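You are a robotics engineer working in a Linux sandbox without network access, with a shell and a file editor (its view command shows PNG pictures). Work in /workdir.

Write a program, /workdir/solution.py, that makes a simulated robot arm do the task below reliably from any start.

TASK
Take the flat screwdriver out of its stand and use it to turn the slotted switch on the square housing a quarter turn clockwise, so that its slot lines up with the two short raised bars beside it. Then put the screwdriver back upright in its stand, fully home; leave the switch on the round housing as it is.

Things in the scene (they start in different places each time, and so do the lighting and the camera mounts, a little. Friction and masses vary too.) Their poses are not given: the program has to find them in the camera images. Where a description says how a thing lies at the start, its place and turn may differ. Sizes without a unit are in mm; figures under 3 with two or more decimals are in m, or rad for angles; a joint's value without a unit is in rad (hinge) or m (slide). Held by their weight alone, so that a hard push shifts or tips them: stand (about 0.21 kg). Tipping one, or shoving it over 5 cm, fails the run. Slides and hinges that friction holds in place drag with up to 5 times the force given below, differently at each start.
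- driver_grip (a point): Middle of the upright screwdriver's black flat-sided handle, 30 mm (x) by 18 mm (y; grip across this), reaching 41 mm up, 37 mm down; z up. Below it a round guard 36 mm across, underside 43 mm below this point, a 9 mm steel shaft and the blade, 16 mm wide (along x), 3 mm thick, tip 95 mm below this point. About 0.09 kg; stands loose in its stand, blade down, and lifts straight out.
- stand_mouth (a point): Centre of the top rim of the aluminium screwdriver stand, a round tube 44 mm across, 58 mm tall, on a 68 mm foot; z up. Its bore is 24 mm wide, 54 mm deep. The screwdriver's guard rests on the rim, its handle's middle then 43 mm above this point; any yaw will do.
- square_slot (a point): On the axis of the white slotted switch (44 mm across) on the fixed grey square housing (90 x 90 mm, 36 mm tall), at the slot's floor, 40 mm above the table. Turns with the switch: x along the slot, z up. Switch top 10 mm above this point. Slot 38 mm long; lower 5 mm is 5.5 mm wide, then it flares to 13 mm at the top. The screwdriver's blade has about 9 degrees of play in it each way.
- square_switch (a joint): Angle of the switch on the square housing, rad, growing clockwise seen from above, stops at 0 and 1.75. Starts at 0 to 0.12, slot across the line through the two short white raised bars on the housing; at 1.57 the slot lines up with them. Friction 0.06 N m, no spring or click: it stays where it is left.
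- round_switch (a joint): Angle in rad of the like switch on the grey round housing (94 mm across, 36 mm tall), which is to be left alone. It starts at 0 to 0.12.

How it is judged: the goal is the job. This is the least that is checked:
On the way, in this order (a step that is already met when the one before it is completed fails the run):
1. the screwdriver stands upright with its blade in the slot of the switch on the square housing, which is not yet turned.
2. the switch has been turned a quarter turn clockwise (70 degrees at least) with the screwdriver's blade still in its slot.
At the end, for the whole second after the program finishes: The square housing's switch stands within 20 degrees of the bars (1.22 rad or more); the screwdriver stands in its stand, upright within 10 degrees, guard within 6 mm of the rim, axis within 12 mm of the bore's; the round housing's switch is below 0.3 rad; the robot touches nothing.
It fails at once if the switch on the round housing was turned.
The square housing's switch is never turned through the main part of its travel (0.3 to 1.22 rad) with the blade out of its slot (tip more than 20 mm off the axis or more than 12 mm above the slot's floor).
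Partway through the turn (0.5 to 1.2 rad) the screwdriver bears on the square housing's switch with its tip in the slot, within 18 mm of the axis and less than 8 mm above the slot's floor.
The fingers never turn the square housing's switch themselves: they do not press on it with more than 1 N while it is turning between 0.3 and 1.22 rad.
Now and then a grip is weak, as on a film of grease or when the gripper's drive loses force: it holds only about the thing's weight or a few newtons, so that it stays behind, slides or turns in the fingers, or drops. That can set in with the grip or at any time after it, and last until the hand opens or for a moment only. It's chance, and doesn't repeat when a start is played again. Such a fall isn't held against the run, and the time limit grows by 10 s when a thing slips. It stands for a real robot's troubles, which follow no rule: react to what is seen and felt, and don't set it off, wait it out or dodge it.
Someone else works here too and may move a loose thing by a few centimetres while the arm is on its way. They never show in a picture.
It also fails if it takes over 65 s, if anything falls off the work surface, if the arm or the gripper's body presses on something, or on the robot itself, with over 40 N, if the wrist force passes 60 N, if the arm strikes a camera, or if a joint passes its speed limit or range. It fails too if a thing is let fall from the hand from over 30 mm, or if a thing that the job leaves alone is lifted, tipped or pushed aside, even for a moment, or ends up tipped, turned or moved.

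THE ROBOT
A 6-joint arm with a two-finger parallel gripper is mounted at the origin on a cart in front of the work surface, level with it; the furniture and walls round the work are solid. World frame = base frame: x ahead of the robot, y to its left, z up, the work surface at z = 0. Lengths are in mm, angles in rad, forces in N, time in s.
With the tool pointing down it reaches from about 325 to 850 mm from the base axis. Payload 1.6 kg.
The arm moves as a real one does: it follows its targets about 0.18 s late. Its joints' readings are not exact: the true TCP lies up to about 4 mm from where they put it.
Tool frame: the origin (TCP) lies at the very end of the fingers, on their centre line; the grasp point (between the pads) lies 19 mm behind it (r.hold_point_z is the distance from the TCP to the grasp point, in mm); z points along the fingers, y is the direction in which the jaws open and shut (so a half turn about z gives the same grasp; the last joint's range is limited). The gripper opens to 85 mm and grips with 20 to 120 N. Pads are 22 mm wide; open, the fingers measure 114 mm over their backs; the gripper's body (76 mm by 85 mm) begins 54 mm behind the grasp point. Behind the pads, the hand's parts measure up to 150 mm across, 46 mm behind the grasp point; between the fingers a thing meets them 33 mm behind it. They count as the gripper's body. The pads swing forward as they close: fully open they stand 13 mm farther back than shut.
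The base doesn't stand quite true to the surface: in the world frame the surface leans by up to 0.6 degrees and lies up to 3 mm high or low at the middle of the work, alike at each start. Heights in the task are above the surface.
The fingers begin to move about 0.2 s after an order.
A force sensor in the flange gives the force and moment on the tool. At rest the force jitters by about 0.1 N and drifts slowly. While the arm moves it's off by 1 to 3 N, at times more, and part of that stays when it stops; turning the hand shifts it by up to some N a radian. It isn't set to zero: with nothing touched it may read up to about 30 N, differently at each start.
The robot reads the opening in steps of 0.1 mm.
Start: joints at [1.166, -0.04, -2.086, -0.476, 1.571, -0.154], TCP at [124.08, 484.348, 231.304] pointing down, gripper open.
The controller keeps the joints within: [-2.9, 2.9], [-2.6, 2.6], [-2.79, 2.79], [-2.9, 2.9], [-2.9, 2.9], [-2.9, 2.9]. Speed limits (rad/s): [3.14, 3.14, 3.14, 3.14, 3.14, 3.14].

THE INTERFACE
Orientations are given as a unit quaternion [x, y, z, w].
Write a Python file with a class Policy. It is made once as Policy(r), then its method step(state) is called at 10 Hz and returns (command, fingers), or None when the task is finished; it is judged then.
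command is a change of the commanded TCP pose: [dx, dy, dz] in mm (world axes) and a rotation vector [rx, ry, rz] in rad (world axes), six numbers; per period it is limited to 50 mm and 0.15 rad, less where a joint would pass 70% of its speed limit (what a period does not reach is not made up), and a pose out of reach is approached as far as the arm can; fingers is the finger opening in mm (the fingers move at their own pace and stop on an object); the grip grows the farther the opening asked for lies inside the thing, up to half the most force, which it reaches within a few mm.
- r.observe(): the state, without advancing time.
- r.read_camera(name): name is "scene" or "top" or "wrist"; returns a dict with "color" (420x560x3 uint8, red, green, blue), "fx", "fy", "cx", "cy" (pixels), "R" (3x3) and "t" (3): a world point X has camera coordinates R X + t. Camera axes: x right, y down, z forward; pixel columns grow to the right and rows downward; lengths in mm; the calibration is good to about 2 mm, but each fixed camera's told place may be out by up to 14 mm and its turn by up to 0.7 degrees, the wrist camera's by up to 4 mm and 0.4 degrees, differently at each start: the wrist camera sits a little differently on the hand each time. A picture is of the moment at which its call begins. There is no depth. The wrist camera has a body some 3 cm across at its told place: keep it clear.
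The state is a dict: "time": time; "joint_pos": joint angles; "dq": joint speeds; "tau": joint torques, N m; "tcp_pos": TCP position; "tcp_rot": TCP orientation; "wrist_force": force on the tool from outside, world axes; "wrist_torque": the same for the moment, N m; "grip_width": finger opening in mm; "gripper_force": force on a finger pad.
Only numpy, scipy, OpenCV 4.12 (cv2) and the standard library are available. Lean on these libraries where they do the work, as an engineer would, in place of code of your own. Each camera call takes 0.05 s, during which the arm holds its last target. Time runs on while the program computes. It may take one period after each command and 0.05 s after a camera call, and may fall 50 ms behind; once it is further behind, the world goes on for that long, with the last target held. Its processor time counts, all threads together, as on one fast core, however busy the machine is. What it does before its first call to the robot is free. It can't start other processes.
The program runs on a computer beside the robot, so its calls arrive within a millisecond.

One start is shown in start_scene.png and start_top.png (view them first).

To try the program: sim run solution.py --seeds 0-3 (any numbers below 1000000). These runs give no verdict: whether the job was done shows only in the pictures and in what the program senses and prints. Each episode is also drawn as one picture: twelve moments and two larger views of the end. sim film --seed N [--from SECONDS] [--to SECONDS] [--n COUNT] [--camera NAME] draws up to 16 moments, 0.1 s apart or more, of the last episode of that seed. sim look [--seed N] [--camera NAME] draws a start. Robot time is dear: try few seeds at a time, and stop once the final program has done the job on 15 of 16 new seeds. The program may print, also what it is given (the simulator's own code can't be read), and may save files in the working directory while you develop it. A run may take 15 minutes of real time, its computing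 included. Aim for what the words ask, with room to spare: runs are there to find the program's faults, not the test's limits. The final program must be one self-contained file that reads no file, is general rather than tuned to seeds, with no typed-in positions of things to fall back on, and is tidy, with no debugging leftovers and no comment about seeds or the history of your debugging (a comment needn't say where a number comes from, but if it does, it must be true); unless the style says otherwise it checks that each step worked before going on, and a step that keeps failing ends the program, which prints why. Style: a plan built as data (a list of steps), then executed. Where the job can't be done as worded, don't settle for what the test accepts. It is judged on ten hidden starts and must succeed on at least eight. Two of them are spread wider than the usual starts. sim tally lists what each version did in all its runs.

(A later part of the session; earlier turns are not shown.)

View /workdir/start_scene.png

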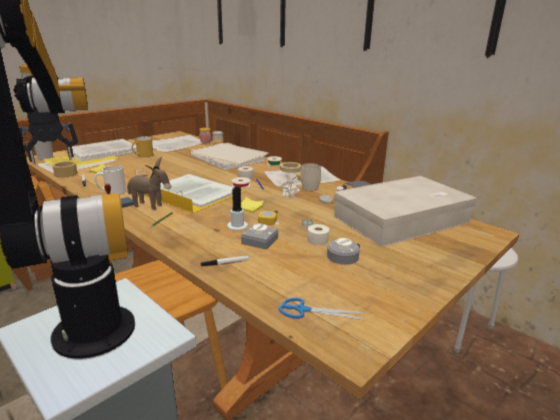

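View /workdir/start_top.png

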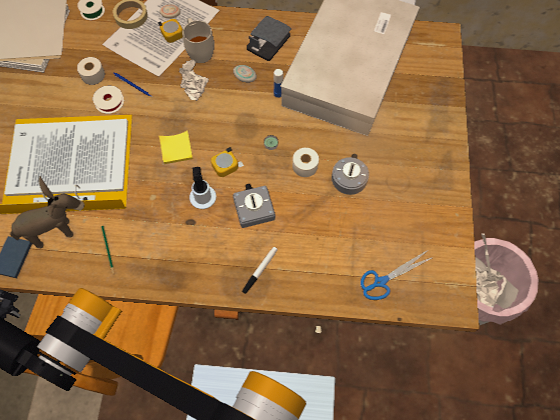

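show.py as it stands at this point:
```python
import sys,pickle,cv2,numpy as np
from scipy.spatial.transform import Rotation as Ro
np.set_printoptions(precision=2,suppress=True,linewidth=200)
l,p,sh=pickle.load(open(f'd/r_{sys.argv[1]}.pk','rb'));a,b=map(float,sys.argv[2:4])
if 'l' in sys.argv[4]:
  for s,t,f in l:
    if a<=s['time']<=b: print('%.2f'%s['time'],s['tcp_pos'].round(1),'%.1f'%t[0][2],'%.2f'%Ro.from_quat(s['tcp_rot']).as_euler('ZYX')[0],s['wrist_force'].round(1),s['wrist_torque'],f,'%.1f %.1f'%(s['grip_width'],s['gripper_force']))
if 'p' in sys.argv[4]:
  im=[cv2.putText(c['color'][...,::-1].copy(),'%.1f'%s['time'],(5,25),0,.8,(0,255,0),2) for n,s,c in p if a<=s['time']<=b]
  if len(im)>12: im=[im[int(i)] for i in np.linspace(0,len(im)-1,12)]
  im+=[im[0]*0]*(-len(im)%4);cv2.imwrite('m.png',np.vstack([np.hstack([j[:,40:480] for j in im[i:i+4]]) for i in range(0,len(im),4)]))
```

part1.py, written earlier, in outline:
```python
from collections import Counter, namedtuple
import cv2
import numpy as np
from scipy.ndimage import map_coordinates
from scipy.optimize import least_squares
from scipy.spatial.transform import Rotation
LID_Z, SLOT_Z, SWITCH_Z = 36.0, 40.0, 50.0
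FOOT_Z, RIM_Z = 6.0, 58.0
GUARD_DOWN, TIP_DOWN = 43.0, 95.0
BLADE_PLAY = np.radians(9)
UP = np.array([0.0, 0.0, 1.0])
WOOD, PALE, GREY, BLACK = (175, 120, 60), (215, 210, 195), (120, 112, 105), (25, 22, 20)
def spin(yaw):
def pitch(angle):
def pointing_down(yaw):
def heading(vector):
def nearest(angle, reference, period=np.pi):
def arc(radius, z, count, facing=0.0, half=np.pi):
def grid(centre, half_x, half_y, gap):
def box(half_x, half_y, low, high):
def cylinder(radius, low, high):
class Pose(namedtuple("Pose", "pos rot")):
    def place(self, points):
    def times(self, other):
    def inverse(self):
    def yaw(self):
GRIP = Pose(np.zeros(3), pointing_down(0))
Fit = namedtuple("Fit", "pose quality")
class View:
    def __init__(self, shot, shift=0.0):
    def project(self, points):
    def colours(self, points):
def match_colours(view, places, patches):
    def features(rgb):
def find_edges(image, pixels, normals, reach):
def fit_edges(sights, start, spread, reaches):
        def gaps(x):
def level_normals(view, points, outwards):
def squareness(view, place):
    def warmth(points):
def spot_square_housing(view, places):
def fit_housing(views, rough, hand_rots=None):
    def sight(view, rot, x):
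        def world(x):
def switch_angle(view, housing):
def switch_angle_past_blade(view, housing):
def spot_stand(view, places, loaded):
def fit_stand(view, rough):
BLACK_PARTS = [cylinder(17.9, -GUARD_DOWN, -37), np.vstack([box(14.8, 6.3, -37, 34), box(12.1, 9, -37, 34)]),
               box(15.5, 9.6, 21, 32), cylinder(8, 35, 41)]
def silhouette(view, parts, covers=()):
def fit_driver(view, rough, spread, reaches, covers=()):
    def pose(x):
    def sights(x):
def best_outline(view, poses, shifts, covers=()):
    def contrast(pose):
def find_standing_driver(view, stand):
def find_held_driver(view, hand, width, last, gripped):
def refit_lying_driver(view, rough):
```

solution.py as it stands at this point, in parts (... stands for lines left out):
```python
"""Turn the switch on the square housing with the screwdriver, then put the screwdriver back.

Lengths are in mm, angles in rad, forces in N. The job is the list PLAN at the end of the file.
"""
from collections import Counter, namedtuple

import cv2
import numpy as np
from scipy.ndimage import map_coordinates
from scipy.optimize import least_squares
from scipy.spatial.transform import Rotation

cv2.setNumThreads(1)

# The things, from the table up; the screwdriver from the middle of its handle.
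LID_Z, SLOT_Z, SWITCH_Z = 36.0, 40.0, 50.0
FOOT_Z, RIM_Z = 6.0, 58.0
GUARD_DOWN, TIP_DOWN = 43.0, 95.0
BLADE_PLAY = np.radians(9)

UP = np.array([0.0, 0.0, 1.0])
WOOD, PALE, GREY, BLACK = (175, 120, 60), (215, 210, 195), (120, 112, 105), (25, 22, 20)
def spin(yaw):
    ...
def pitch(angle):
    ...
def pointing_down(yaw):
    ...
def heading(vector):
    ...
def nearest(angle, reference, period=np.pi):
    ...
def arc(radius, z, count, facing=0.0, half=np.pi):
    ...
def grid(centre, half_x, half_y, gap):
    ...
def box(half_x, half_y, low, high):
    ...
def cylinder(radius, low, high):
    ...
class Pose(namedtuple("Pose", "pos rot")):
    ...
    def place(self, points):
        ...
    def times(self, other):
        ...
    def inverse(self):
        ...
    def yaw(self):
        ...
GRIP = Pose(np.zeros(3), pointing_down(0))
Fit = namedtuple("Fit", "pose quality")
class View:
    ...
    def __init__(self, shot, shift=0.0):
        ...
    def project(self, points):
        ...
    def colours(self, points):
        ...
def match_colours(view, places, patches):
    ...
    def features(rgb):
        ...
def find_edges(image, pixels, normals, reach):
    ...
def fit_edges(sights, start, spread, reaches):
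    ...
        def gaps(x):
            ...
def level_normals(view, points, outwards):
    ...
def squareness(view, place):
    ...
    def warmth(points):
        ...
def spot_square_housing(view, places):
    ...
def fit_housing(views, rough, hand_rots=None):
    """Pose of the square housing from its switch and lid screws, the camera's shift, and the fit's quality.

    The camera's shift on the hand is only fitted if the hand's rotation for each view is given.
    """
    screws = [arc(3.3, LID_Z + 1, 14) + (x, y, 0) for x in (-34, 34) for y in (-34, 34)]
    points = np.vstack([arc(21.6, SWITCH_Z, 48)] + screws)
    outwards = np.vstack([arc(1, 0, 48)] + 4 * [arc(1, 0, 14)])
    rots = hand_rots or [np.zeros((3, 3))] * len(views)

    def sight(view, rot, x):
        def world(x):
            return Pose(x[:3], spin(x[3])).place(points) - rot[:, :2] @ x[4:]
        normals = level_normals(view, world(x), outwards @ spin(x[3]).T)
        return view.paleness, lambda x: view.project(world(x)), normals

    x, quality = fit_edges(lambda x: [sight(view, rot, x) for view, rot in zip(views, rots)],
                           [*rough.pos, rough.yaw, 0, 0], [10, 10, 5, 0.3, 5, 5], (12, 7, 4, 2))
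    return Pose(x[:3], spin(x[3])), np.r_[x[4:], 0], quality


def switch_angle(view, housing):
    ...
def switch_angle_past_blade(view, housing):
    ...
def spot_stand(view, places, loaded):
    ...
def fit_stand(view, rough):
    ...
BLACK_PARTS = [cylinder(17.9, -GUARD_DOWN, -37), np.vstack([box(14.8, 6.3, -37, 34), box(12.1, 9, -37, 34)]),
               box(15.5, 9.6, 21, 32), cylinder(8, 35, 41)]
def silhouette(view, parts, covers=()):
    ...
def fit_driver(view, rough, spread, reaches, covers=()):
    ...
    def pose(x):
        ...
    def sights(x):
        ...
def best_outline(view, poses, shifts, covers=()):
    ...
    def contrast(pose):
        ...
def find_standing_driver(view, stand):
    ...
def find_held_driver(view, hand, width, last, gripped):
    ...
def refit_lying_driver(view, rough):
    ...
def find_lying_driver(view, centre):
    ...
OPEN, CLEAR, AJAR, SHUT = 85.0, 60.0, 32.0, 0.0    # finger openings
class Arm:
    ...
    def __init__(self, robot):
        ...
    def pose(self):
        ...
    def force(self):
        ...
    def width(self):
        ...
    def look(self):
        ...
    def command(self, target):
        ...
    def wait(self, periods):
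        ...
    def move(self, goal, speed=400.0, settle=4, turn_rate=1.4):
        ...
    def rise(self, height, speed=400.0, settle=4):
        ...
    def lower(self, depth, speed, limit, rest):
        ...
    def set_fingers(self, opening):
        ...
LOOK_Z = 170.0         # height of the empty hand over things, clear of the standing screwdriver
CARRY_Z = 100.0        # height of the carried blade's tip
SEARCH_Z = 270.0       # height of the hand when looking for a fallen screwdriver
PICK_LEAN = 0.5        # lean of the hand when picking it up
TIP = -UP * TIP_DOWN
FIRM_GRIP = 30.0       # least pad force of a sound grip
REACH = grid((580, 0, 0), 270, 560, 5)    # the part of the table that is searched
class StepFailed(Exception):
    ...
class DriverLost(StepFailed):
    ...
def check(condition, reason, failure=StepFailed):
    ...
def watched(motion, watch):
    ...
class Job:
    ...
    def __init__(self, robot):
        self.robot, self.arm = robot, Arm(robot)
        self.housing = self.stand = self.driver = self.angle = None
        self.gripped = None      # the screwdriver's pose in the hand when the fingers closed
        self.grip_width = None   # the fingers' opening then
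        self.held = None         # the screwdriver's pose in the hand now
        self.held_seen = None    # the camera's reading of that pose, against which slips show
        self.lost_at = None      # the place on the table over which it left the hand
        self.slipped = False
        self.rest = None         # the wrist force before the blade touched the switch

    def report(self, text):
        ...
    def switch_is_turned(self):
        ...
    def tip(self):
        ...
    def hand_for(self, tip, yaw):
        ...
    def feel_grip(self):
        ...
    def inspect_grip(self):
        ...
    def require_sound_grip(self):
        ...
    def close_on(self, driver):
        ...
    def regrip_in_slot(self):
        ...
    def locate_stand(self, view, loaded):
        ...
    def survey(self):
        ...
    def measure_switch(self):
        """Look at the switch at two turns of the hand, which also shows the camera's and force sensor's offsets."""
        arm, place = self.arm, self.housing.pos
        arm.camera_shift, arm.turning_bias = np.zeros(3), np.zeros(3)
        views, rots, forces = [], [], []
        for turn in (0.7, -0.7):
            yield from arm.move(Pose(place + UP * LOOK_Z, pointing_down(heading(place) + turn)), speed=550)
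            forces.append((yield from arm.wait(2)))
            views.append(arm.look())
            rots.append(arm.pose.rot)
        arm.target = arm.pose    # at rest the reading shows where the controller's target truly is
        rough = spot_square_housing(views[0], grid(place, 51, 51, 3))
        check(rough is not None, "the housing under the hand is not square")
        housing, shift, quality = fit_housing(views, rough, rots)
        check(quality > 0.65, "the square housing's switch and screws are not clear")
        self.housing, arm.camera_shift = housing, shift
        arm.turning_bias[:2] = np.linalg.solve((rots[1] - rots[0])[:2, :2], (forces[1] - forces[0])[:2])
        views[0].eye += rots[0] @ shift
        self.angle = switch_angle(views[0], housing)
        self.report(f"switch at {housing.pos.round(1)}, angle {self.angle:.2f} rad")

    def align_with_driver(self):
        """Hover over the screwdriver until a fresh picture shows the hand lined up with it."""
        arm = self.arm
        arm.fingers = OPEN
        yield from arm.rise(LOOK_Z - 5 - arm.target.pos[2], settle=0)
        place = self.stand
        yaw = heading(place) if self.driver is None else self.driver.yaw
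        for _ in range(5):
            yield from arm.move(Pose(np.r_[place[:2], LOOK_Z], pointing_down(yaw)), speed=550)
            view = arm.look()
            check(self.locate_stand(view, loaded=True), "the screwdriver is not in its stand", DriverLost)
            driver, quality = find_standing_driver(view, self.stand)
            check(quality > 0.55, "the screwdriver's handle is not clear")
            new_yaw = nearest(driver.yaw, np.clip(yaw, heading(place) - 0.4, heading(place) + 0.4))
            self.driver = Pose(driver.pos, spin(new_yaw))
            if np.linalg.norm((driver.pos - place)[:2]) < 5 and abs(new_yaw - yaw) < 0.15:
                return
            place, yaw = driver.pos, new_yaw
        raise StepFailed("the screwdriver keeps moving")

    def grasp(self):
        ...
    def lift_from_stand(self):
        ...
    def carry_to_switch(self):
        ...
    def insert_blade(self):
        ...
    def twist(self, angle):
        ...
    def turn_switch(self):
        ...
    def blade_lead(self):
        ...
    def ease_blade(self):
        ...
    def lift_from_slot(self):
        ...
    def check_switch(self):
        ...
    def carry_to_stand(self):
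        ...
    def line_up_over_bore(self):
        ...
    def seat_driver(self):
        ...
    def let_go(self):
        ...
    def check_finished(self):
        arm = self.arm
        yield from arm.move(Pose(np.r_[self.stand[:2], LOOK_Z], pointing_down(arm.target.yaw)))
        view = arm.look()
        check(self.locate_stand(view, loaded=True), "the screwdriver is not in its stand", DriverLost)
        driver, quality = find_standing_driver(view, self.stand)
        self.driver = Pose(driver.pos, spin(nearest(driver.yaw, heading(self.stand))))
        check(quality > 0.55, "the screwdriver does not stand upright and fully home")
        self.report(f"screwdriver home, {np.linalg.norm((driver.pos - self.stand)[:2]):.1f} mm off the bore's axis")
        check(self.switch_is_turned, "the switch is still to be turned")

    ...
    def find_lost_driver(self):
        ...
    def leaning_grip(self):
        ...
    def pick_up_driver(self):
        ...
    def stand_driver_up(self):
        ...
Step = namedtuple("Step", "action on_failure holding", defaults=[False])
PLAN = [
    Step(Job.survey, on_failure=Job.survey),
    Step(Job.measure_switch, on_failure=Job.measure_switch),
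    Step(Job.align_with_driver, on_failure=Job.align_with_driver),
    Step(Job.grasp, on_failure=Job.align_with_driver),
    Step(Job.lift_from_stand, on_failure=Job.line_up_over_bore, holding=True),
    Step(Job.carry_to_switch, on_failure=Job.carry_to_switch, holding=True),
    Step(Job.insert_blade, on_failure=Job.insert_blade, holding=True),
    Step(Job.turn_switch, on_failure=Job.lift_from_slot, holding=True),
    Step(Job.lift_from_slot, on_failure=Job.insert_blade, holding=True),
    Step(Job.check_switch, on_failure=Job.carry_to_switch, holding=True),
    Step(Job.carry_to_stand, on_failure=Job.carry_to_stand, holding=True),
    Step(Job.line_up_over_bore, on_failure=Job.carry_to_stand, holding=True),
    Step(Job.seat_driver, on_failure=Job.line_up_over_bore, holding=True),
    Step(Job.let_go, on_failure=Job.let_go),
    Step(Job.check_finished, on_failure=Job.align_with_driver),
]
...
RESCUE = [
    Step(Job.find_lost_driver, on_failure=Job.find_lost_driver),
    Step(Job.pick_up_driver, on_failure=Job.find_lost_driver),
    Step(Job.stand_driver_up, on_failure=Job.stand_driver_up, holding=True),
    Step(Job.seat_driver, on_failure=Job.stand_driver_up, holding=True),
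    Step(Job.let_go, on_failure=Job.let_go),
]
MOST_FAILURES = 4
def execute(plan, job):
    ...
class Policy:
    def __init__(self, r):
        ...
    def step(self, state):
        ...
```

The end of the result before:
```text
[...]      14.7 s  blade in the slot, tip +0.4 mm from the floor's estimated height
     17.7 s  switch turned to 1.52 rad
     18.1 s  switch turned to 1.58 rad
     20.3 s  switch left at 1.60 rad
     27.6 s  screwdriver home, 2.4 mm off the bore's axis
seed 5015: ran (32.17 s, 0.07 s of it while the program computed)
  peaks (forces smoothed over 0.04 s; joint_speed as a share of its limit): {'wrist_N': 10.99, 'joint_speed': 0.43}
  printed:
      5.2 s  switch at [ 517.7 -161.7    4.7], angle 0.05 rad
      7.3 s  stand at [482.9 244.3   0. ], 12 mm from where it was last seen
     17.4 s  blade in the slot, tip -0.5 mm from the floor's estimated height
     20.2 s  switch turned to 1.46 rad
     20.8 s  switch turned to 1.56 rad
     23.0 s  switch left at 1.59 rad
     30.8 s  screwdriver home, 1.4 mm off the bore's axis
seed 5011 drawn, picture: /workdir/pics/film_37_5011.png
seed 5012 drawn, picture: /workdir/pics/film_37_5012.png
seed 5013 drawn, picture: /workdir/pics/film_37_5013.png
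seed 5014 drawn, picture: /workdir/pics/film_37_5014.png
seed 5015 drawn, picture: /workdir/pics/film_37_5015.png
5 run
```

```bash
cd /workdir; python3 -c "
import cv2,glob,numpy as np
im=[cv2.putText(cv2.resize(cv2.imread(glob.glob(f'pics/film_*_{s}.png')[0])[795:975,170:480],None,fx=1.55,fy=1.55,interpolation=cv2.INTER_CUBIC),str(s),(380,20),0,.7,(0,255,0),2) for s in range(5000,5016)]
cv2.imwrite('m2.png',np.vstack([np.hstack(im[i:i+4]) for i in range(0,16,4)]))"
(cat part1.py part2.py; echo "INJ=[];PLAN=PLAN[:2];MOST_FAILURES=1"; cat devtail.py) > dev.py; sim run dev.py --seeds 5010 | tee o.txt; k=$(awk '/ log /{print $2}' o.txt); python3 show.py $k 0 10 p
cat > t6.py <<'E'
from part1 import *;import pickle,glob
np.set_printoptions(precision=2,suppress=True,linewidth=200)
for f in sorted(glob.glob('d/r_*.pk')):
    l,p,sh=pickle.load(open(f,'rb'));V=[View(c) for n,s,c in p[1:3]];T=[Rotation.from_quat(s['tcp_rot']).as_matrix() for n,s,c in p[1:3]]
    r=spot_square_housing(V[0],grid(spot_square_housing(View(p[0][2]),grid((580,0,0),270,560,5)).pos,51,51,3));h,sh,q=fit_housing(V,r,T);print(f,r.pos-h.pos,'%.3f'%(r.yaw-h.yaw),h.pos,sh,'%.2f'%q)
E
python3 t6.py
```

View /workdir/m2.png

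View /workdir/m.png

```text
seed 5010: ran (6.71 s, 0.16 s of it while the program computed)
  peaks (forces smoothed over 0.04 s; joint_speed as a share of its limit): {'wrist_N': 0.96, 'joint_speed': 0.41}
  printed:
      5.4 s  measure_switch: the square housing's switch and screws are not clear
      5.4 s  giving up: measure_switch failed 1 times
    log 50107
seed 5010 drawn, picture: /workdir/pics/film_38_5010.png
1 run
d/r_12714.pk [1.96 0.4  3.56] 0.005 [526.04  26.6   -3.56] [0.54 0.45 0.  ] 1.00
d/r_15070.pk [-1.08 -1.   -2.68] -0.003 [ 595.08 -281.      2.68] [1.71 1.2  0.  ] 0.93
d/r_18723.pk [-1.57 -2.    1.02] -0.001 [503.57  55.    -1.02] [ 3.77 -0.79  0.  ] 1.00
d/r_22846.pk [-0.81 -1.89 -0.82] 0.008 [600.81 -20.11   0.82] [ 3.24 -0.14  0.  ] 1.00
d/r_23197.pk [ 3.82  0.49 -0.53] 0.024 [ 559.18 -276.49    0.53] [-2.07 -0.83  0.  ] 0.96
d/r_24151.pk [-0.39 -0.12  3.18] 0.004 [526.39  80.12  -3.18] [ 1.84 -0.22  0.  ] 1.00
d/r_28129.pk [ 0.61 -0.34 -2.6 ] -0.000 [ 556.39 -207.66    2.6 ] [1.29 0.44 0.  ] 0.99
d/r_35686.pk [-1.2  -1.62 -3.3 ] 0.012 [452.2   -7.38   3.3 ] [ 3.18 -0.03  0.  ] 1.00
d/r_36224.pk [-5.18  2.47 -3.84] 0.003 [ 570.18 -322.47    3.84] [1.89 2.84 0.  ] 0.75
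d/r_41066.pk [0.26 1.19 1.8 ] -0.013 [649.74 -61.19  -1.8 ] [-1.12  1.92  0.  ] 0.99
d/r_42383.pk [ 1.03 -0.72 -2.36] -0.009 [ 483.97 -163.28    2.36] [1.12 0.62 0.  ] 0.98
d/r_45696.pk [ 0.09 -2.24  0.51] -0.014 [485.91  93.24  -0.51] [ 1.61 -0.25  0.  ] 1.00
d/r_50107.pk [-3.28 -1.33 -2.43] 0.009 [ 504.28 -177.67    2.43] [4.5  1.91 0.  ] 0.59
d/r_513.pk [ 3.09 -4.14  1.26] -0.000 [542.91  79.14  -1.26] [ 2.94 -3.76  0.  ] 1.00
d/r_65506.pk [-0.31  0.15 -3.19] 0.024 [457.31  -3.15   3.19] [ 1.28 -0.63  0.  ] 1.00
d/r_73667.pk [ 0.84 -1.88 -0.45] -0.012 [416.16 133.88   0.45] [2.76 0.45 0.  ] 1.00
d/r_7629.pk [-2.9  1.3 -2.6] -0.002 [ 616.9 -340.3    2.6] [2.77 3.21 0.  ] 1.00
```

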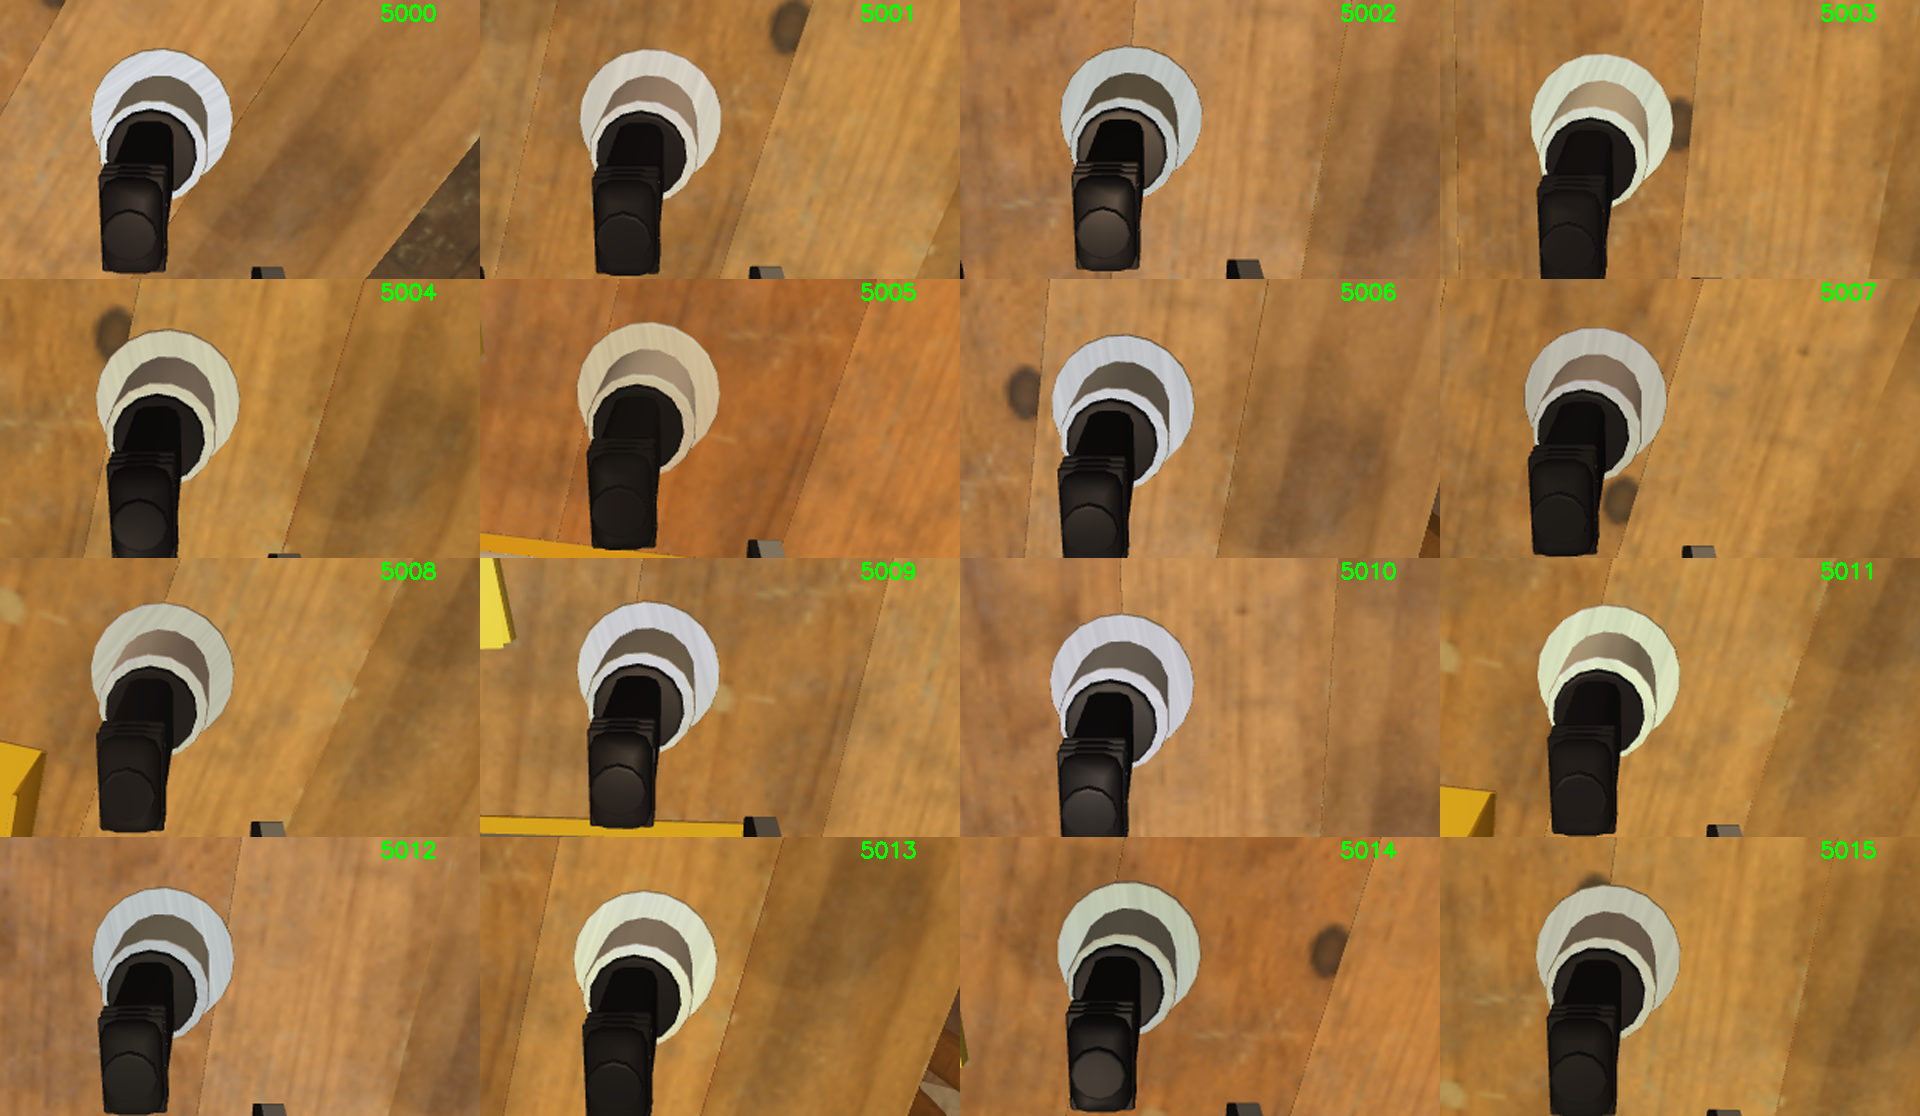

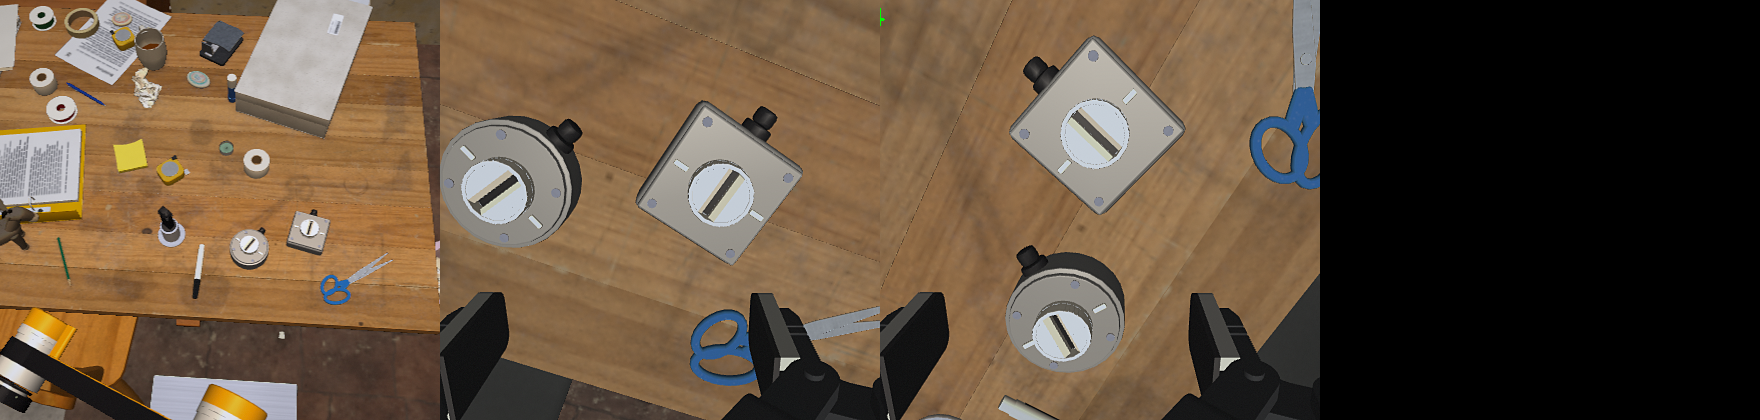

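```bash
cd /workdir; cp solution.py d/v16.py; python3 - <<'E'
def rep(a,b):
    global s
    assert s.count(a)==1,a
    s=s.replace(a,b)
s=open('part1.py').read()
a=s.index("    screws = [arc(3.3");b=s.index("    return Pose(x[:3], spin(x[3])), np.r_")
s=s[:a]+'''    switch = arc(21.6, SWITCH_Z, 48), arc(1, 0, 48)
    screws = (np.vstack([arc(3.3, LID_Z + 1, 14) + (x, y, 0) for x in (-34, 34) for y in (-34, 34)]),
              np.vstack(4 * [arc(1, 0, 14)]))
    outlines = []
    for view, rot in zip(views, hand_rots or [np.zeros((3, 3))] * len(views)):
        # Glare can make the lid brighter than its screws, so any difference in colour counts for them.
        spots = cv2.absdiff(view.rgb, cv2.medianBlur(view.rgb, 25)).sum(axis=2, dtype=np.float32) / 250
        outlines += [(view, rot, view.paleness, *switch), (view, rot, spots, *screws)]

    def sight(x, view, rot, image, points, outwards):
        def world(x):
            return Pose(x[:3], spin(x[3])).place(points) - rot[:, :2] @ x[4:]
        return image, lambda x: view.project(world(x)), level_normals(view, world(x), outwards @ spin(x[3]).T)

    x, spread = [*rough.pos, rough.yaw, 0, 0], [10, 10, 5, 0.3, 5, 5]
    x, _ = fit_edges(lambda x: [sight(x, *each) for each in outlines[::2]], x, [10, 10, 2, 1e-4, 5, 5], (12, 7, 4))
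    x, quality = fit_edges(lambda x: [sight(x, *each) for each in outlines], x, spread, (5, 3, 2))
'''.replace("x, spread = [*rough.pos, rough.yaw, 0, 0], [10, 10, 5, 0.3, 5, 5]","x = [*rough.pos, rough.yaw, 0, 0]").replace("x, spread, (5","x, [10, 10, 5, 0.3, 5, 5], (5")+s[b:]
rep("cv2.setNumThreads(1)\n","cv2.setNumThreads(1)\nnp.set_printoptions(suppress=True)\n")
open('part1.py','w').write(s)
s=open('part2.py').read()
rep("        for turn in (0.7, -0.7):","        for turn in next(self.view_turns):")
rep("        self.slipped = False\n        self.rest","        self.view_turns = cycle([(0.7, -0.7), (-1.2, -2.3), (-0.1, 1.3)])    # a retry sees other glare\n        self.slipped = False\n        self.rest")
rep('''        rough = spot_square_housing(views[0], grid(place, 51, 51, 3))
''','''        near = grid(place, 51, 51, 3)
        rough = spot_square_housing(views[0], near) or spot_square_housing(views[1], near)
''')
rep("quality > 0.65","quality > 0.55")
open('part2.py','w').write(s)
E
sed -i 's/^from collections import Counter, namedtuple/&\nfrom itertools import cycle/' part1.py; time python3 t6.py
```

```text
d/r_12714.pk [1.9  0.4  4.27] 0.004 [526.1   26.6   -4.27] [0.66 0.45 0.  ] 0.96
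d/r_15070.pk [-1.04 -1.03 -2.2 ] -0.002 [ 595.04 -280.97    2.2 ] [1.65 1.2  0.  ] 0.85
d/r_18723.pk [-1.54 -1.93  1.56] -0.001 [503.54  54.93  -1.56] [ 3.86 -0.76  0.  ] 0.99
d/r_22846.pk [-0.79 -1.91 -0.63] 0.008 [600.79 -20.09   0.63] [ 3.27 -0.17  0.  ] 1.00
d/r_23197.pk [3.52 0.82 1.6 ] 0.025 [ 559.48 -276.82   -1.6 ] [-1.6  -0.76  0.  ] 0.90
d/r_24151.pk [-0.51 -0.05  3.84] 0.003 [526.51  80.05  -3.84] [ 2.04 -0.16  0.  ] 0.99
d/r_28129.pk [ 0.6  -0.35 -2.56] -0.000 [ 556.4  -207.65    2.56] [1.29 0.44 0.  ] 0.99
d/r_35686.pk [-1.25 -1.62 -2.83] 0.011 [452.25  -7.38   2.83] [ 3.3  -0.05  0.  ] 0.99
d/r_36224.pk [-5.2   2.54 -3.57] 0.003 [ 570.2  -322.54    3.57] [1.95 2.84 0.  ] 0.75
d/r_41066.pk [0.22 1.3  2.87] -0.013 [649.78 -61.3   -2.87] [-0.92  1.97  0.  ] 0.95
d/r_42383.pk [ 1.   -0.65 -1.26] -0.009 [ 484.   -163.35    1.26] [1.27 0.61 0.  ] 0.92
d/r_45696.pk [ 0.09 -2.24  0.68] -0.014 [485.91  93.24  -0.68] [ 1.61 -0.24  0.  ] 1.00
d/r_50107.pk [-3.37 -1.17 -0.74] 0.002 [ 504.37 -177.83    0.74] [4.84 1.95 0.  ] 0.90
d/r_513.pk [ 3.13 -4.17  1.44] 0.000 [542.87  79.17  -1.44] [ 2.94 -3.78  0.  ] 1.00
d/r_65506.pk [-0.29  0.18 -2.75] 0.023 [457.29  -3.18   2.75] [ 1.32 -0.63  0.  ] 1.00
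d/r_73667.pk [ 0.85 -1.97  0.96] -0.012 [416.15 133.97  -0.96] [3.06 0.47 0.  ] 0.88
d/r_7629.pk [-2.93  1.24 -2.42] -0.002 [ 616.93 -340.24    2.42] [2.78 3.18 0.  ] 1.00

real	0m2.078s
user	0m2.512s
sys	0m0.180s
```

```bash
cd /workdir; python3 - <<'E'
s=open('part1.py').read()
a=s.index("    outlines = []\n");b=s.index("    return Pose(x[:3], spin(x[3])), np.r_")
s=s[:a]+'''    switches, bright_screws, tinted_screws = [], [], []
    for view, rot in zip(views, hand_rots or [np.zeros((3, 3))] * len(views)):
        # Glare can make the lid as bright as its screws, which then stand out only in colour.
        spots = cv2.absdiff(view.rgb, cv2.medianBlur(view.rgb, 25)).sum(axis=2, dtype=np.float32) / 250
        switches.append((view, rot, view.paleness, *switch))
        bright_screws.append((view, rot, view.paleness, *screws))
        tinted_screws.append((view, rot, spots, *screws))

    def sight(x, view, rot, image, points, outwards):
        def world(x):
            return Pose(x[:3], spin(x[3])).place(points) - rot[:, :2] @ x[4:]
        return image, lambda x: view.project(world(x)), level_normals(view, world(x), outwards @ spin(x[3]).T)

    def fit(outlines, start, spread, reaches):
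        return fit_edges(lambda x: [sight(x, *outline) for outline in outlines], start, spread, reaches)

    centred, _ = fit(switches, [*rough.pos, rough.yaw, 0, 0], [10, 10, 0.1, 1e-4, 5, 5], (12, 7, 4))
    x, quality = max((fit(switches + outlines, centred, [10, 10, 5, 0.3, 5, 5], (5, 3, 2))
                      for outlines in (bright_screws, tinted_screws)), key=lambda result: result[1])
'''+s[b:]
open('part1.py','w').write(s)
E
python3 t6.py; cat part1.py part2.py > solution.py; python3 -m pyflakes solution.py 2>&1 | head; awk 'length>120{print FILENAME": "FNR}' solution.py; sim run solution.py --seeds 5010; sim run solution.py --seeds 6000-6004
```

```text
d/r_12714.pk [1.97 0.41 3.52] 0.005 [526.03  26.59  -3.52] [0.52 0.45 0.  ] 1.00
d/r_15070.pk [-1.09 -1.   -2.64] -0.003 [ 595.09 -281.      2.64] [1.72 1.19 0.  ] 0.93
d/r_18723.pk [-1.57 -2.02  1.02] -0.001 [503.57  55.02  -1.02] [ 3.78 -0.79  0.  ] 1.00
d/r_22846.pk [-0.81 -1.9  -0.81] 0.008 [600.81 -20.1    0.81] [ 3.25 -0.15  0.  ] 1.00
d/r_23197.pk [ 3.81  0.52 -0.42] 0.024 [ 559.19 -276.52    0.42] [-2.03 -0.82  0.  ] 0.96
d/r_24151.pk [-0.38 -0.12  3.17] 0.004 [526.38  80.12  -3.17] [ 1.83 -0.22  0.  ] 1.00
d/r_28129.pk [ 0.61 -0.35 -2.6 ] -0.000 [ 556.39 -207.65    2.6 ] [1.29 0.44 0.  ] 0.99
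d/r_35686.pk [-1.21 -1.63 -3.31] 0.012 [452.21  -7.37   3.31] [ 3.18 -0.03  0.  ] 1.00
d/r_36224.pk [-5.24  2.57 -3.66] 0.002 [ 570.24 -322.57    3.66] [1.97 2.87 0.  ] 0.75
d/r_41066.pk [0.27 1.2  1.81] -0.012 [649.73 -61.2   -1.81] [-1.12  1.92  0.  ] 0.99
d/r_42383.pk [ 1.02 -0.73 -2.35] -0.009 [ 483.98 -163.27    2.35] [1.13 0.59 0.  ] 0.97
d/r_45696.pk [ 0.08 -2.25  0.49] -0.014 [485.92  93.25  -0.49] [ 1.61 -0.25  0.  ] 1.00
d/r_50107.pk [-3.36 -1.2  -0.81] 0.002 [ 504.36 -177.8     0.81] [4.81 1.93 0.  ] 0.89
d/r_513.pk [ 3.09 -4.14  1.33] -0.000 [542.91  79.14  -1.33] [ 2.97 -3.76  0.  ] 1.00
d/r_65506.pk [-0.31  0.15 -3.11] 0.024 [457.31  -3.15   3.11] [ 1.29 -0.62  0.  ] 1.00
d/r_73667.pk [ 0.86 -1.89 -0.44] -0.011 [416.14 133.89   0.44] [2.76 0.43 0.  ] 1.00
d/r_7629.pk [-2.91  1.3  -2.57] -0.002 [ 616.91 -340.3     2.57] [2.78 3.21 0.  ] 1.00
solution.py: 430
seed 5010: ran (30.62 s, 0.12 s of it while the program computed)
  peaks (forces smoothed over 0.04 s; joint_speed as a share of its limit): {'wrist_N': 9.95, 'joint_speed': 0.41}
  printed:
      5.3 s  switch at [ 504.4 -177.8    0.9], angle 0.01 rad
      7.4 s  stand at [487.4 158.2  -1.1], 8 mm from where it was last seen
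     15.9 s  blade in the slot, tip +0.1 mm from the floor's estimated height
     18.9 s  switch turned to 1.47 rad
     19.4 s  switch turned to 1.57 rad
     21.7 s  switch left at 1.60 rad
     29.3 s  screwdriver home, 1.3 mm off the bore's axis
seed 5010 drawn, picture: /workdir/pics/film_39_5010.png
1 run
seed 6000: ran (33.24 s, 0.14 s of it while the program computed)
  peaks (forces smoothed over 0.04 s; joint_speed as a share of its limit): {'wrist_N': 12.73, 'joint_speed': 0.41}
  printed:
      5.8 s  switch at [ 612.1 -347.4    1.7], angle 0.04 rad
     17.9 s  blade in the slot, tip -1.4 mm from the floor's estimated height
     20.8 s  switch turned to 1.51 rad
     21.2 s  switch turned to 1.57 rad
     23.4 s  switch left at 1.56 rad
     31.9 s  screwdriver home, 1.6 mm off the bore's axis
seed 6001: ran (30.8 s, 0.1 s of it while the program computed)
  peaks (forces smoothed over 0.04 s; joint_speed as a share of its limit): {'wrist_N': 11.96, 'joint_speed': 0.42}
  printed:
      5.4 s  switch at [ 659.3 -145.6   -0.5], angle 0.05 rad
      7.2 s  stand at [587.3 176.   -4.1], 8 mm from where it was last seen
     16.3 s  blade in the slot, tip +0.5 mm from the floor's estimated height
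     19.1 s  switch turned to 1.47 rad
     19.7 s  switch turned to 1.57 rad
     21.9 s  switch left at 1.60 rad
     29.4 s  screwdriver home, 1.8 mm off the bore's axis
seed 6002: ran (29.28 s, 0.08 s of it while the program computed)
  peaks (forces smoothed over 0.04 s; joint_speed as a share of its limit): {'wrist_N': 11.2, 'joint_speed': 0.41}
  printed:
      4.9 s  switch at [473.6  46.   -0.9], angle 0.10 rad
      6.8 s  stand at [454.7 340.2  -4.4], 11 mm from where it was last seen
     15.1 s  blade in the slot, tip -0.7 mm from the floor's estimated height
     17.8 s  switch turned to 1.51 rad
     18.3 s  switch turned to 1.57 rad
     20.4 s  switch left at 1.58 rad
     27.9 s  screwdriver home, 1.4 mm off the bore's axis
seed 6003: ran (32.85 s, 0.15 s of it while the program computed)
  peaks (forces smoothed over 0.04 s; joint_speed as a share of its limit): {'wrist_N': 11.46, 'joint_speed': 0.44}
  printed:
      5.8 s  switch at [ 577.2 -335.6    2.8], angle 0.02 rad
      8.1 s  stand at [557.8 269.6  -3.2], 21 mm from where it was last seen
     17.6 s  blade in the slot, tip -1.2 mm from the floor's estimated height
     20.5 s  switch turned to 1.51 rad
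     20.9 s  switch turned to 1.58 rad
     23.1 s  switch left at 1.56 rad
     31.5 s  screwdriver home, 2.0 mm off the bore's axis
seed 6004: ran (31.36 s, 0.11 s of it while the program computed)
  peaks (forces smoothed over 0.04 s; joint_speed as a share of its limit): {'wrist_N': 10.08, 'joint_speed': 0.41}
  printed:
      5.3 s  switch at [ 542.8 -182.1    4.1], angle 0.08 rad
      7.6 s  stand at [530.7 297.6  -2.9], 13 mm from where it was last seen
     17.1 s  blade in the slot, tip -1.9 mm from the floor's estimated height
     20.0 s  switch turned to 1.53 rad
     22.1 s  switch left at 1.52 rad
     30.0 s  screwdriver home, 1.5 mm off the bore's axis
seed 6000 drawn, picture: /workdir/pics/film_44_6000.png
seed 6001 drawn, picture: /workdir/pics/film_44_6001.png
seed 6002 drawn, picture: /workdir/pics/film_44_6002.png
seed 6003 drawn, picture: /workdir/pics/film_44_6003.png
seed 6004 drawn, picture: /workdir/pics/film_44_6004.png
5 run
```

```bash
cd /workdir; (sim run solution.py --seeds 6005-6010; sim run solution.py --seeds 6011-6015) | grep -v -e drawn -e "turned to"; sim tally
```

```text
seed 6005: ran (46.43 s, 0.13 s of it while the program computed)
  peaks (forces smoothed over 0.04 s; joint_speed as a share of its limit): {'wrist_N': 11.06, 'joint_speed': 0.44}
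  printed:
      5.0 s  switch at [ 470.6 -116.3   -1.7], angle 0.10 rad
      7.0 s  stand at [439.3 132.   -5.2], 16 mm from where it was last seen
     10.2 s  lift_from_stand: the grip has weakened
     10.5 s  the screwdriver moved 16 mm in the fingers
     13.5 s  screwdriver home, 1.0 mm off the bore's axis
     13.5 s  check_finished: the switch is still to be turned
     17.4 s  lift_from_stand: the grip has weakened
     24.1 s  screwdriver home, 2.0 mm off the bore's axis
     24.1 s  check_finished: the switch is still to be turned
     32.2 s  blade in the slot, tip -2.0 mm from the floor's estimated height
     37.7 s  switch left at 1.59 rad
     45.1 s  screwdriver home, 1.8 mm off the bore's axis
seed 6006: ran (31.46 s, 0.16 s of it while the program computed)
  peaks (forces smoothed over 0.04 s; joint_speed as a share of its limit): {'wrist_N': 12.18, 'joint_speed': 0.41}
  printed:
      5.6 s  switch at [ 585.8 -277.3    4.1], angle 0.05 rad
      7.8 s  stand at [418.  162.7  -0.6], 23 mm from where it was last seen
     16.7 s  blade in the slot, tip -1.8 mm from the floor's estimated height
     22.1 s  switch left at 1.52 rad
     30.1 s  screwdriver home, 1.9 mm off the bore's axis
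seed 6007: ran (28.93 s, 0.13 s of it while the program computed)
  peaks (forces smoothed over 0.04 s; joint_speed as a share of its limit): {'wrist_N': 10.56, 'joint_speed': 0.41}
  printed:
      5.2 s  switch at [607.6 -38.1   0.8], angle 0.06 rad
     14.8 s  blade in the slot, tip +0.1 mm from the floor's estimated height
     20.4 s  switch left at 1.59 rad
     27.6 s  screwdriver home, 1.6 mm off the bore's axis
seed 6008: ran (33.47 s, 0.17 s of it while the program computed)
  peaks (forces smoothed over 0.04 s; joint_speed as a share of its limit): {'wrist_N': 9.1, 'joint_speed': 0.42}
  printed:
      5.7 s  switch at [ 624.6 -252.3    0.9], angle 0.06 rad
      8.0 s  stand at [560.8 348.   -6.2], 19 mm from where it was last seen
     18.2 s  blade in the slot, tip -0.3 mm from the floor's estimated height
     23.8 s  switch left at 1.59 rad
     32.1 s  screwdriver home, 1.2 mm off the bore's axis
seed 6009: ran (36.99 s, 0.09 s of it while the program computed)
  peaks (forces smoothed over 0.04 s; joint_speed as a share of its limit): {'wrist_N': 11.67, 'joint_speed': 0.41}
  printed:
      5.2 s  switch at [ 511.5 -170.8    2.3], angle 0.09 rad
      7.2 s  stand at [499.9 157.8  -0.8], 6 mm from where it was last seen
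     10.1 s  lift_from_stand: the grip has weakened
     14.3 s  screwdriver home, 2.2 mm off the bore's axis
     14.3 s  check_finished: the switch is still to be turned
     22.5 s  blade in the slot, tip -0.1 mm from the floor's estimated height
     28.1 s  switch left at 1.61 rad
     35.6 s  screwdriver home, 2.0 mm off the bore's axis
seed 6010: ran (29.17 s, 0.12 s of it while the program computed)
  peaks (forces smoothed over 0.04 s; joint_speed as a share of its limit): {'wrist_N': 11.41, 'joint_speed': 0.41}
  printed:
      5.1 s  switch at [612.7   5.9  -2. ], angle 0.01 rad
      6.9 s  stand at [473.1 188.9  -4.1], 12 mm from where it was last seen
     15.5 s  blade in the slot, tip -1.1 mm from the floor's estimated height
     20.6 s  switch left at 1.55 rad
     27.8 s  screwdriver home, 1.7 mm off the bore's axis
6 run
seed 6011: ran (30.43 s, 0.13 s of it while the program computed)
  peaks (forces smoothed over 0.04 s; joint_speed as a share of its limit): {'wrist_N': 9.21, 'joint_speed': 0.44}
  printed:
      4.9 s  switch at [482.3  16.6  -0. ], angle 0.05 rad
      6.8 s  stand at [527.2 305.   -4.2], 9 mm from where it was last seen
     16.0 s  blade in the slot, tip -0.1 mm from the floor's estimated height
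     21.7 s  switch left at 1.60 rad
     29.1 s  screwdriver home, 1.9 mm off the bore's axis
seed 6012: ran (33.25 s, 0.15 s of it while the program computed)
  peaks (forces smoothed over 0.04 s; joint_speed as a share of its limit): {'wrist_N': 10.35, 'joint_speed': 0.41}
  printed:
      5.5 s  switch at [ 552.  -252.5    1.5], angle 0.07 rad
      7.7 s  stand at [493.4 198.4  -1.3], 17 mm from where it was last seen
     14.9 s  the screwdriver moved 4 mm in the fingers
     17.0 s  blade in the slot, tip -1.6 mm from the floor's estimated height
     17.2 s  gripping afresh in the slot
     24.1 s  switch left at 1.60 rad
     31.9 s  screwdriver home, 2.0 mm off the bore's axis
seed 6013: ran (28.35 s, 0.15 s of it while the program computed)
  peaks (forces smoothed over 0.04 s; joint_speed as a share of its limit): {'wrist_N': 11.34, 'joint_speed': 0.41}
  printed:
      5.3 s  switch at [ 582.9 -144.4    0.6], angle 0.06 rad
     14.7 s  blade in the slot, tip -0.8 mm from the floor's estimated height
     19.7 s  switch left at 1.54 rad
     27.0 s  screwdriver home, 1.9 mm off the bore's axis
seed 6014: ran (30.04 s, 0.14 s of it while the program computed)
  peaks (forces smoothed over 0.04 s; joint_speed as a share of its limit): {'wrist_N': 9.57, 'joint_speed': 0.41}
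  printed:
      5.4 s  switch at [ 570.6 -197.8   -0.9], angle 0.10 rad
      7.5 s  stand at [612.  183.8  -4.5], 8 mm from where it was last seen
     15.8 s  blade in the slot, tip -0.1 mm from the floor's estimated height
     21.2 s  switch left at 1.59 rad
     28.7 s  screwdriver home, 1.9 mm off the bore's axis
seed 6015: ran (29.62 s, 0.12 s of it while the program computed)
  peaks (forces smoothed over 0.04 s; joint_speed as a share of its limit): {'wrist_N': 11.5, 'joint_speed': 0.41}
  printed:
      4.8 s  switch at [473.2 132.5  -0.8], angle 0.05 rad
      6.6 s  stand at [445.3 345.7  -3.6], 11 mm from where it was last seen
     15.2 s  blade in the slot, tip -0.8 mm from the floor's estimated height
     21.0 s  switch left at 1.60 rad
     28.3 s  screwdriver home, 2.0 mm off the bore's axis
5 run
versions 1-5: 12 runs
version 6, dev.py: 1 runs, on seeds 120; peak wrist force 66 N, highest fall 44 mm, largest shift of a thing to be left alone 0 mm
version 7, dev.py: 1 runs, on seeds 111; peak wrist force 33 N, highest fall 2 mm, largest shift of a thing to be left alone 0 mm
version 8, dev.py: 1 runs, on seeds 131; peak wrist force 10 N, highest fall 0 mm, largest shift of a thing to be left alone 0 mm
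version 9, dev.py: 1 runs, on seeds 20; peak wrist force 17 N, highest fall 0 mm, largest shift of a thing to be left alone 0 mm
version 10, dev.py: 1 runs, on seeds 139; peak wrist force 12 N, highest fall 0 mm, largest shift of a thing to be left alone 0 mm
version 11, dev.py: 1 runs, on seeds 145; peak wrist force 14 N, highest fall 0 mm, largest shift of a thing to be left alone 0 mm
version 12, dev.py: 1 runs, on seeds 122; peak wrist force 10 N, highest fall 0 mm, largest shift of a thing to be left alone 0 mm
version 13, dev.py: 1 runs, on seeds 151; peak wrist force 30 N, highest fall 68 mm, largest shift of a thing to be left alone 0 mm
version 14, dev.py: 1 runs, on seeds 139; peak wrist force 12 N, highest fall 0 mm, largest shift of a thing to be left alone 0 mm
version 15, solution.py: 16 runs, on seeds 5000-5015; peak wrist force 12 N, highest fall 0 mm, largest shift of a thing to be left alone 0 mm
version 16, dev.py: 1 runs, on seeds 5010; peak wrist force 1 N, highest fall 0 mm, largest shift of a thing to be left alone 0 mm
version 17, solution.py as it stands: 17 runs, on seeds 5010,6000-6015; peak wrist force 13 N, highest fall 0 mm, largest shift of a thing to be left alone 0 mm
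```

```bash
cd /workdir; python3 -c "
import cv2,glob,numpy as np
im=[]
for s in range(6000,6016):
    a=cv2.imread(glob.glob(f'pics/film_*_{s}.png')[0]);im.append(cv2.putText(np.hstack([a[800:1000,215:345],a[800:1000,790:1090]]),str(s),(2,16),0,.6,(0,255,0),2))
cv2.imwrite('m2.png',cv2.resize(np.vstack([np.hstack(im[i:i+4]) for i in range(0,16,4)]),None,fx=1.15,fy=1.15,interpolation=cv2.INTER_CUBIC))"; grep -n -i -E "seed|open\(|pickle|debug|^import|^from" solution.py
```

View /workdir/m2.png

```text
5:from collections import Counter, namedtuple
6:from itertools import cycle
8:import cv2
9:import numpy as np
10:from scipy.ndimage import map_coordinates
11:from scipy.optimize import least_squares
12:from scipy.spatial.transform import Rotation
```

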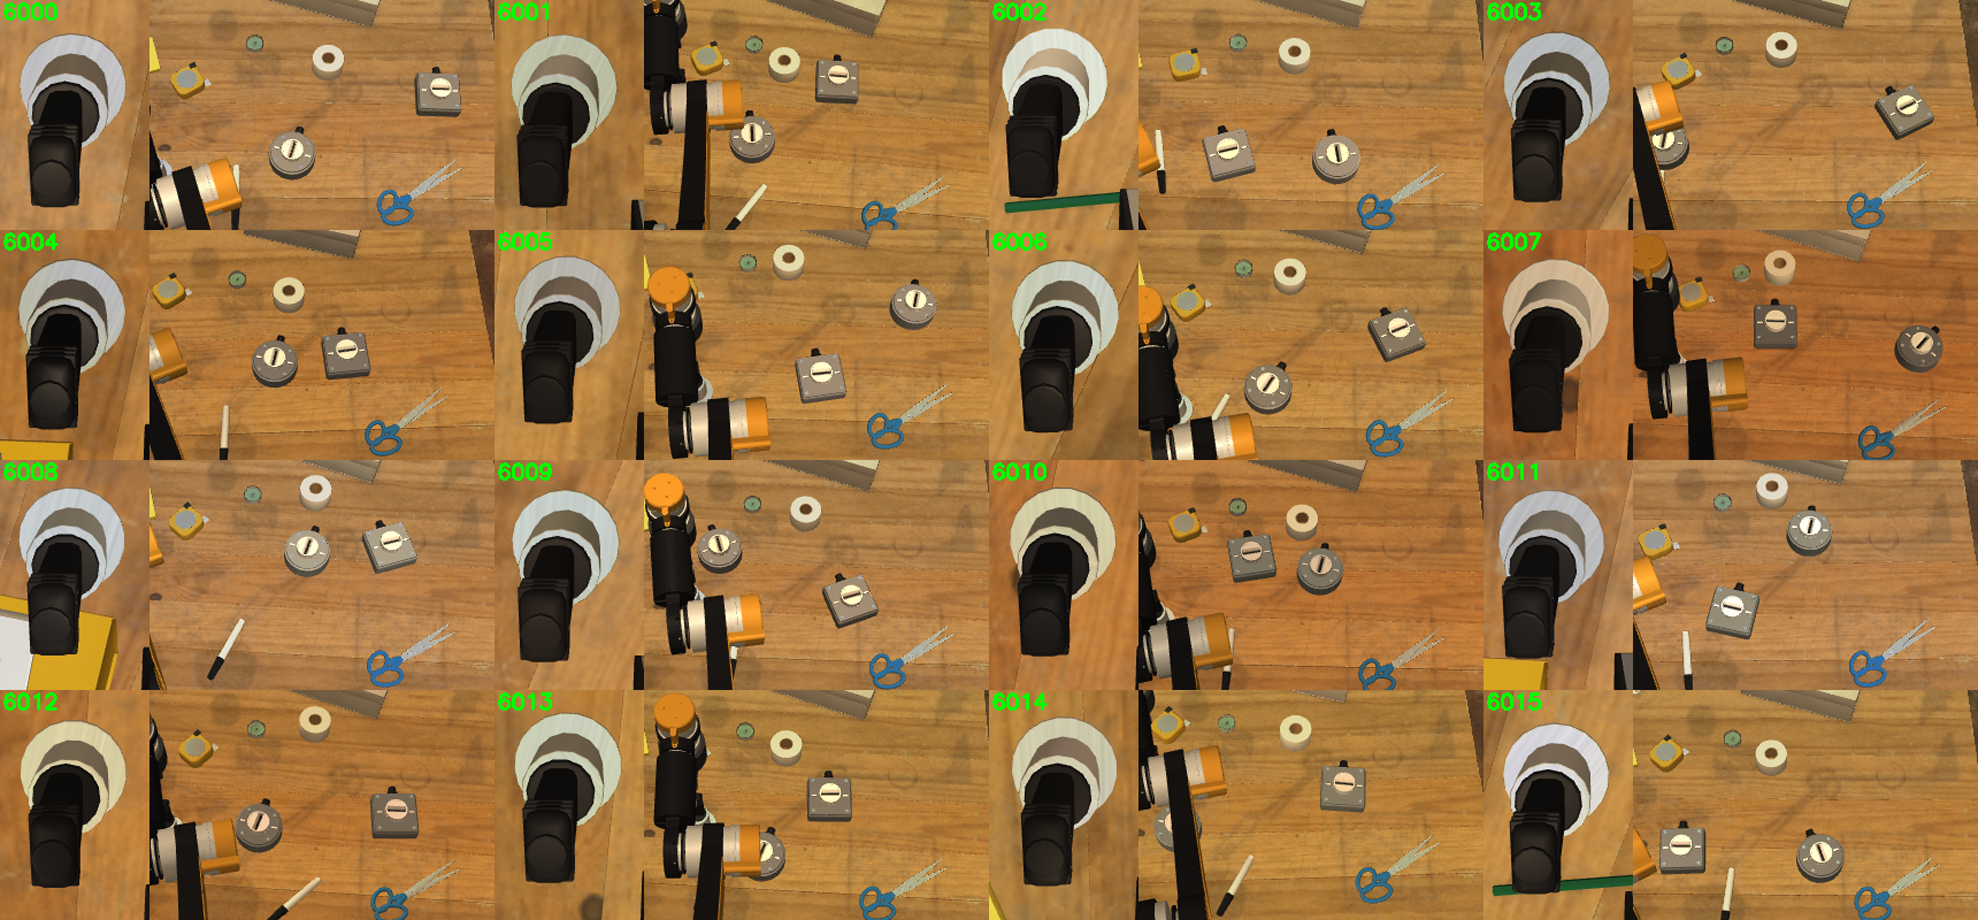

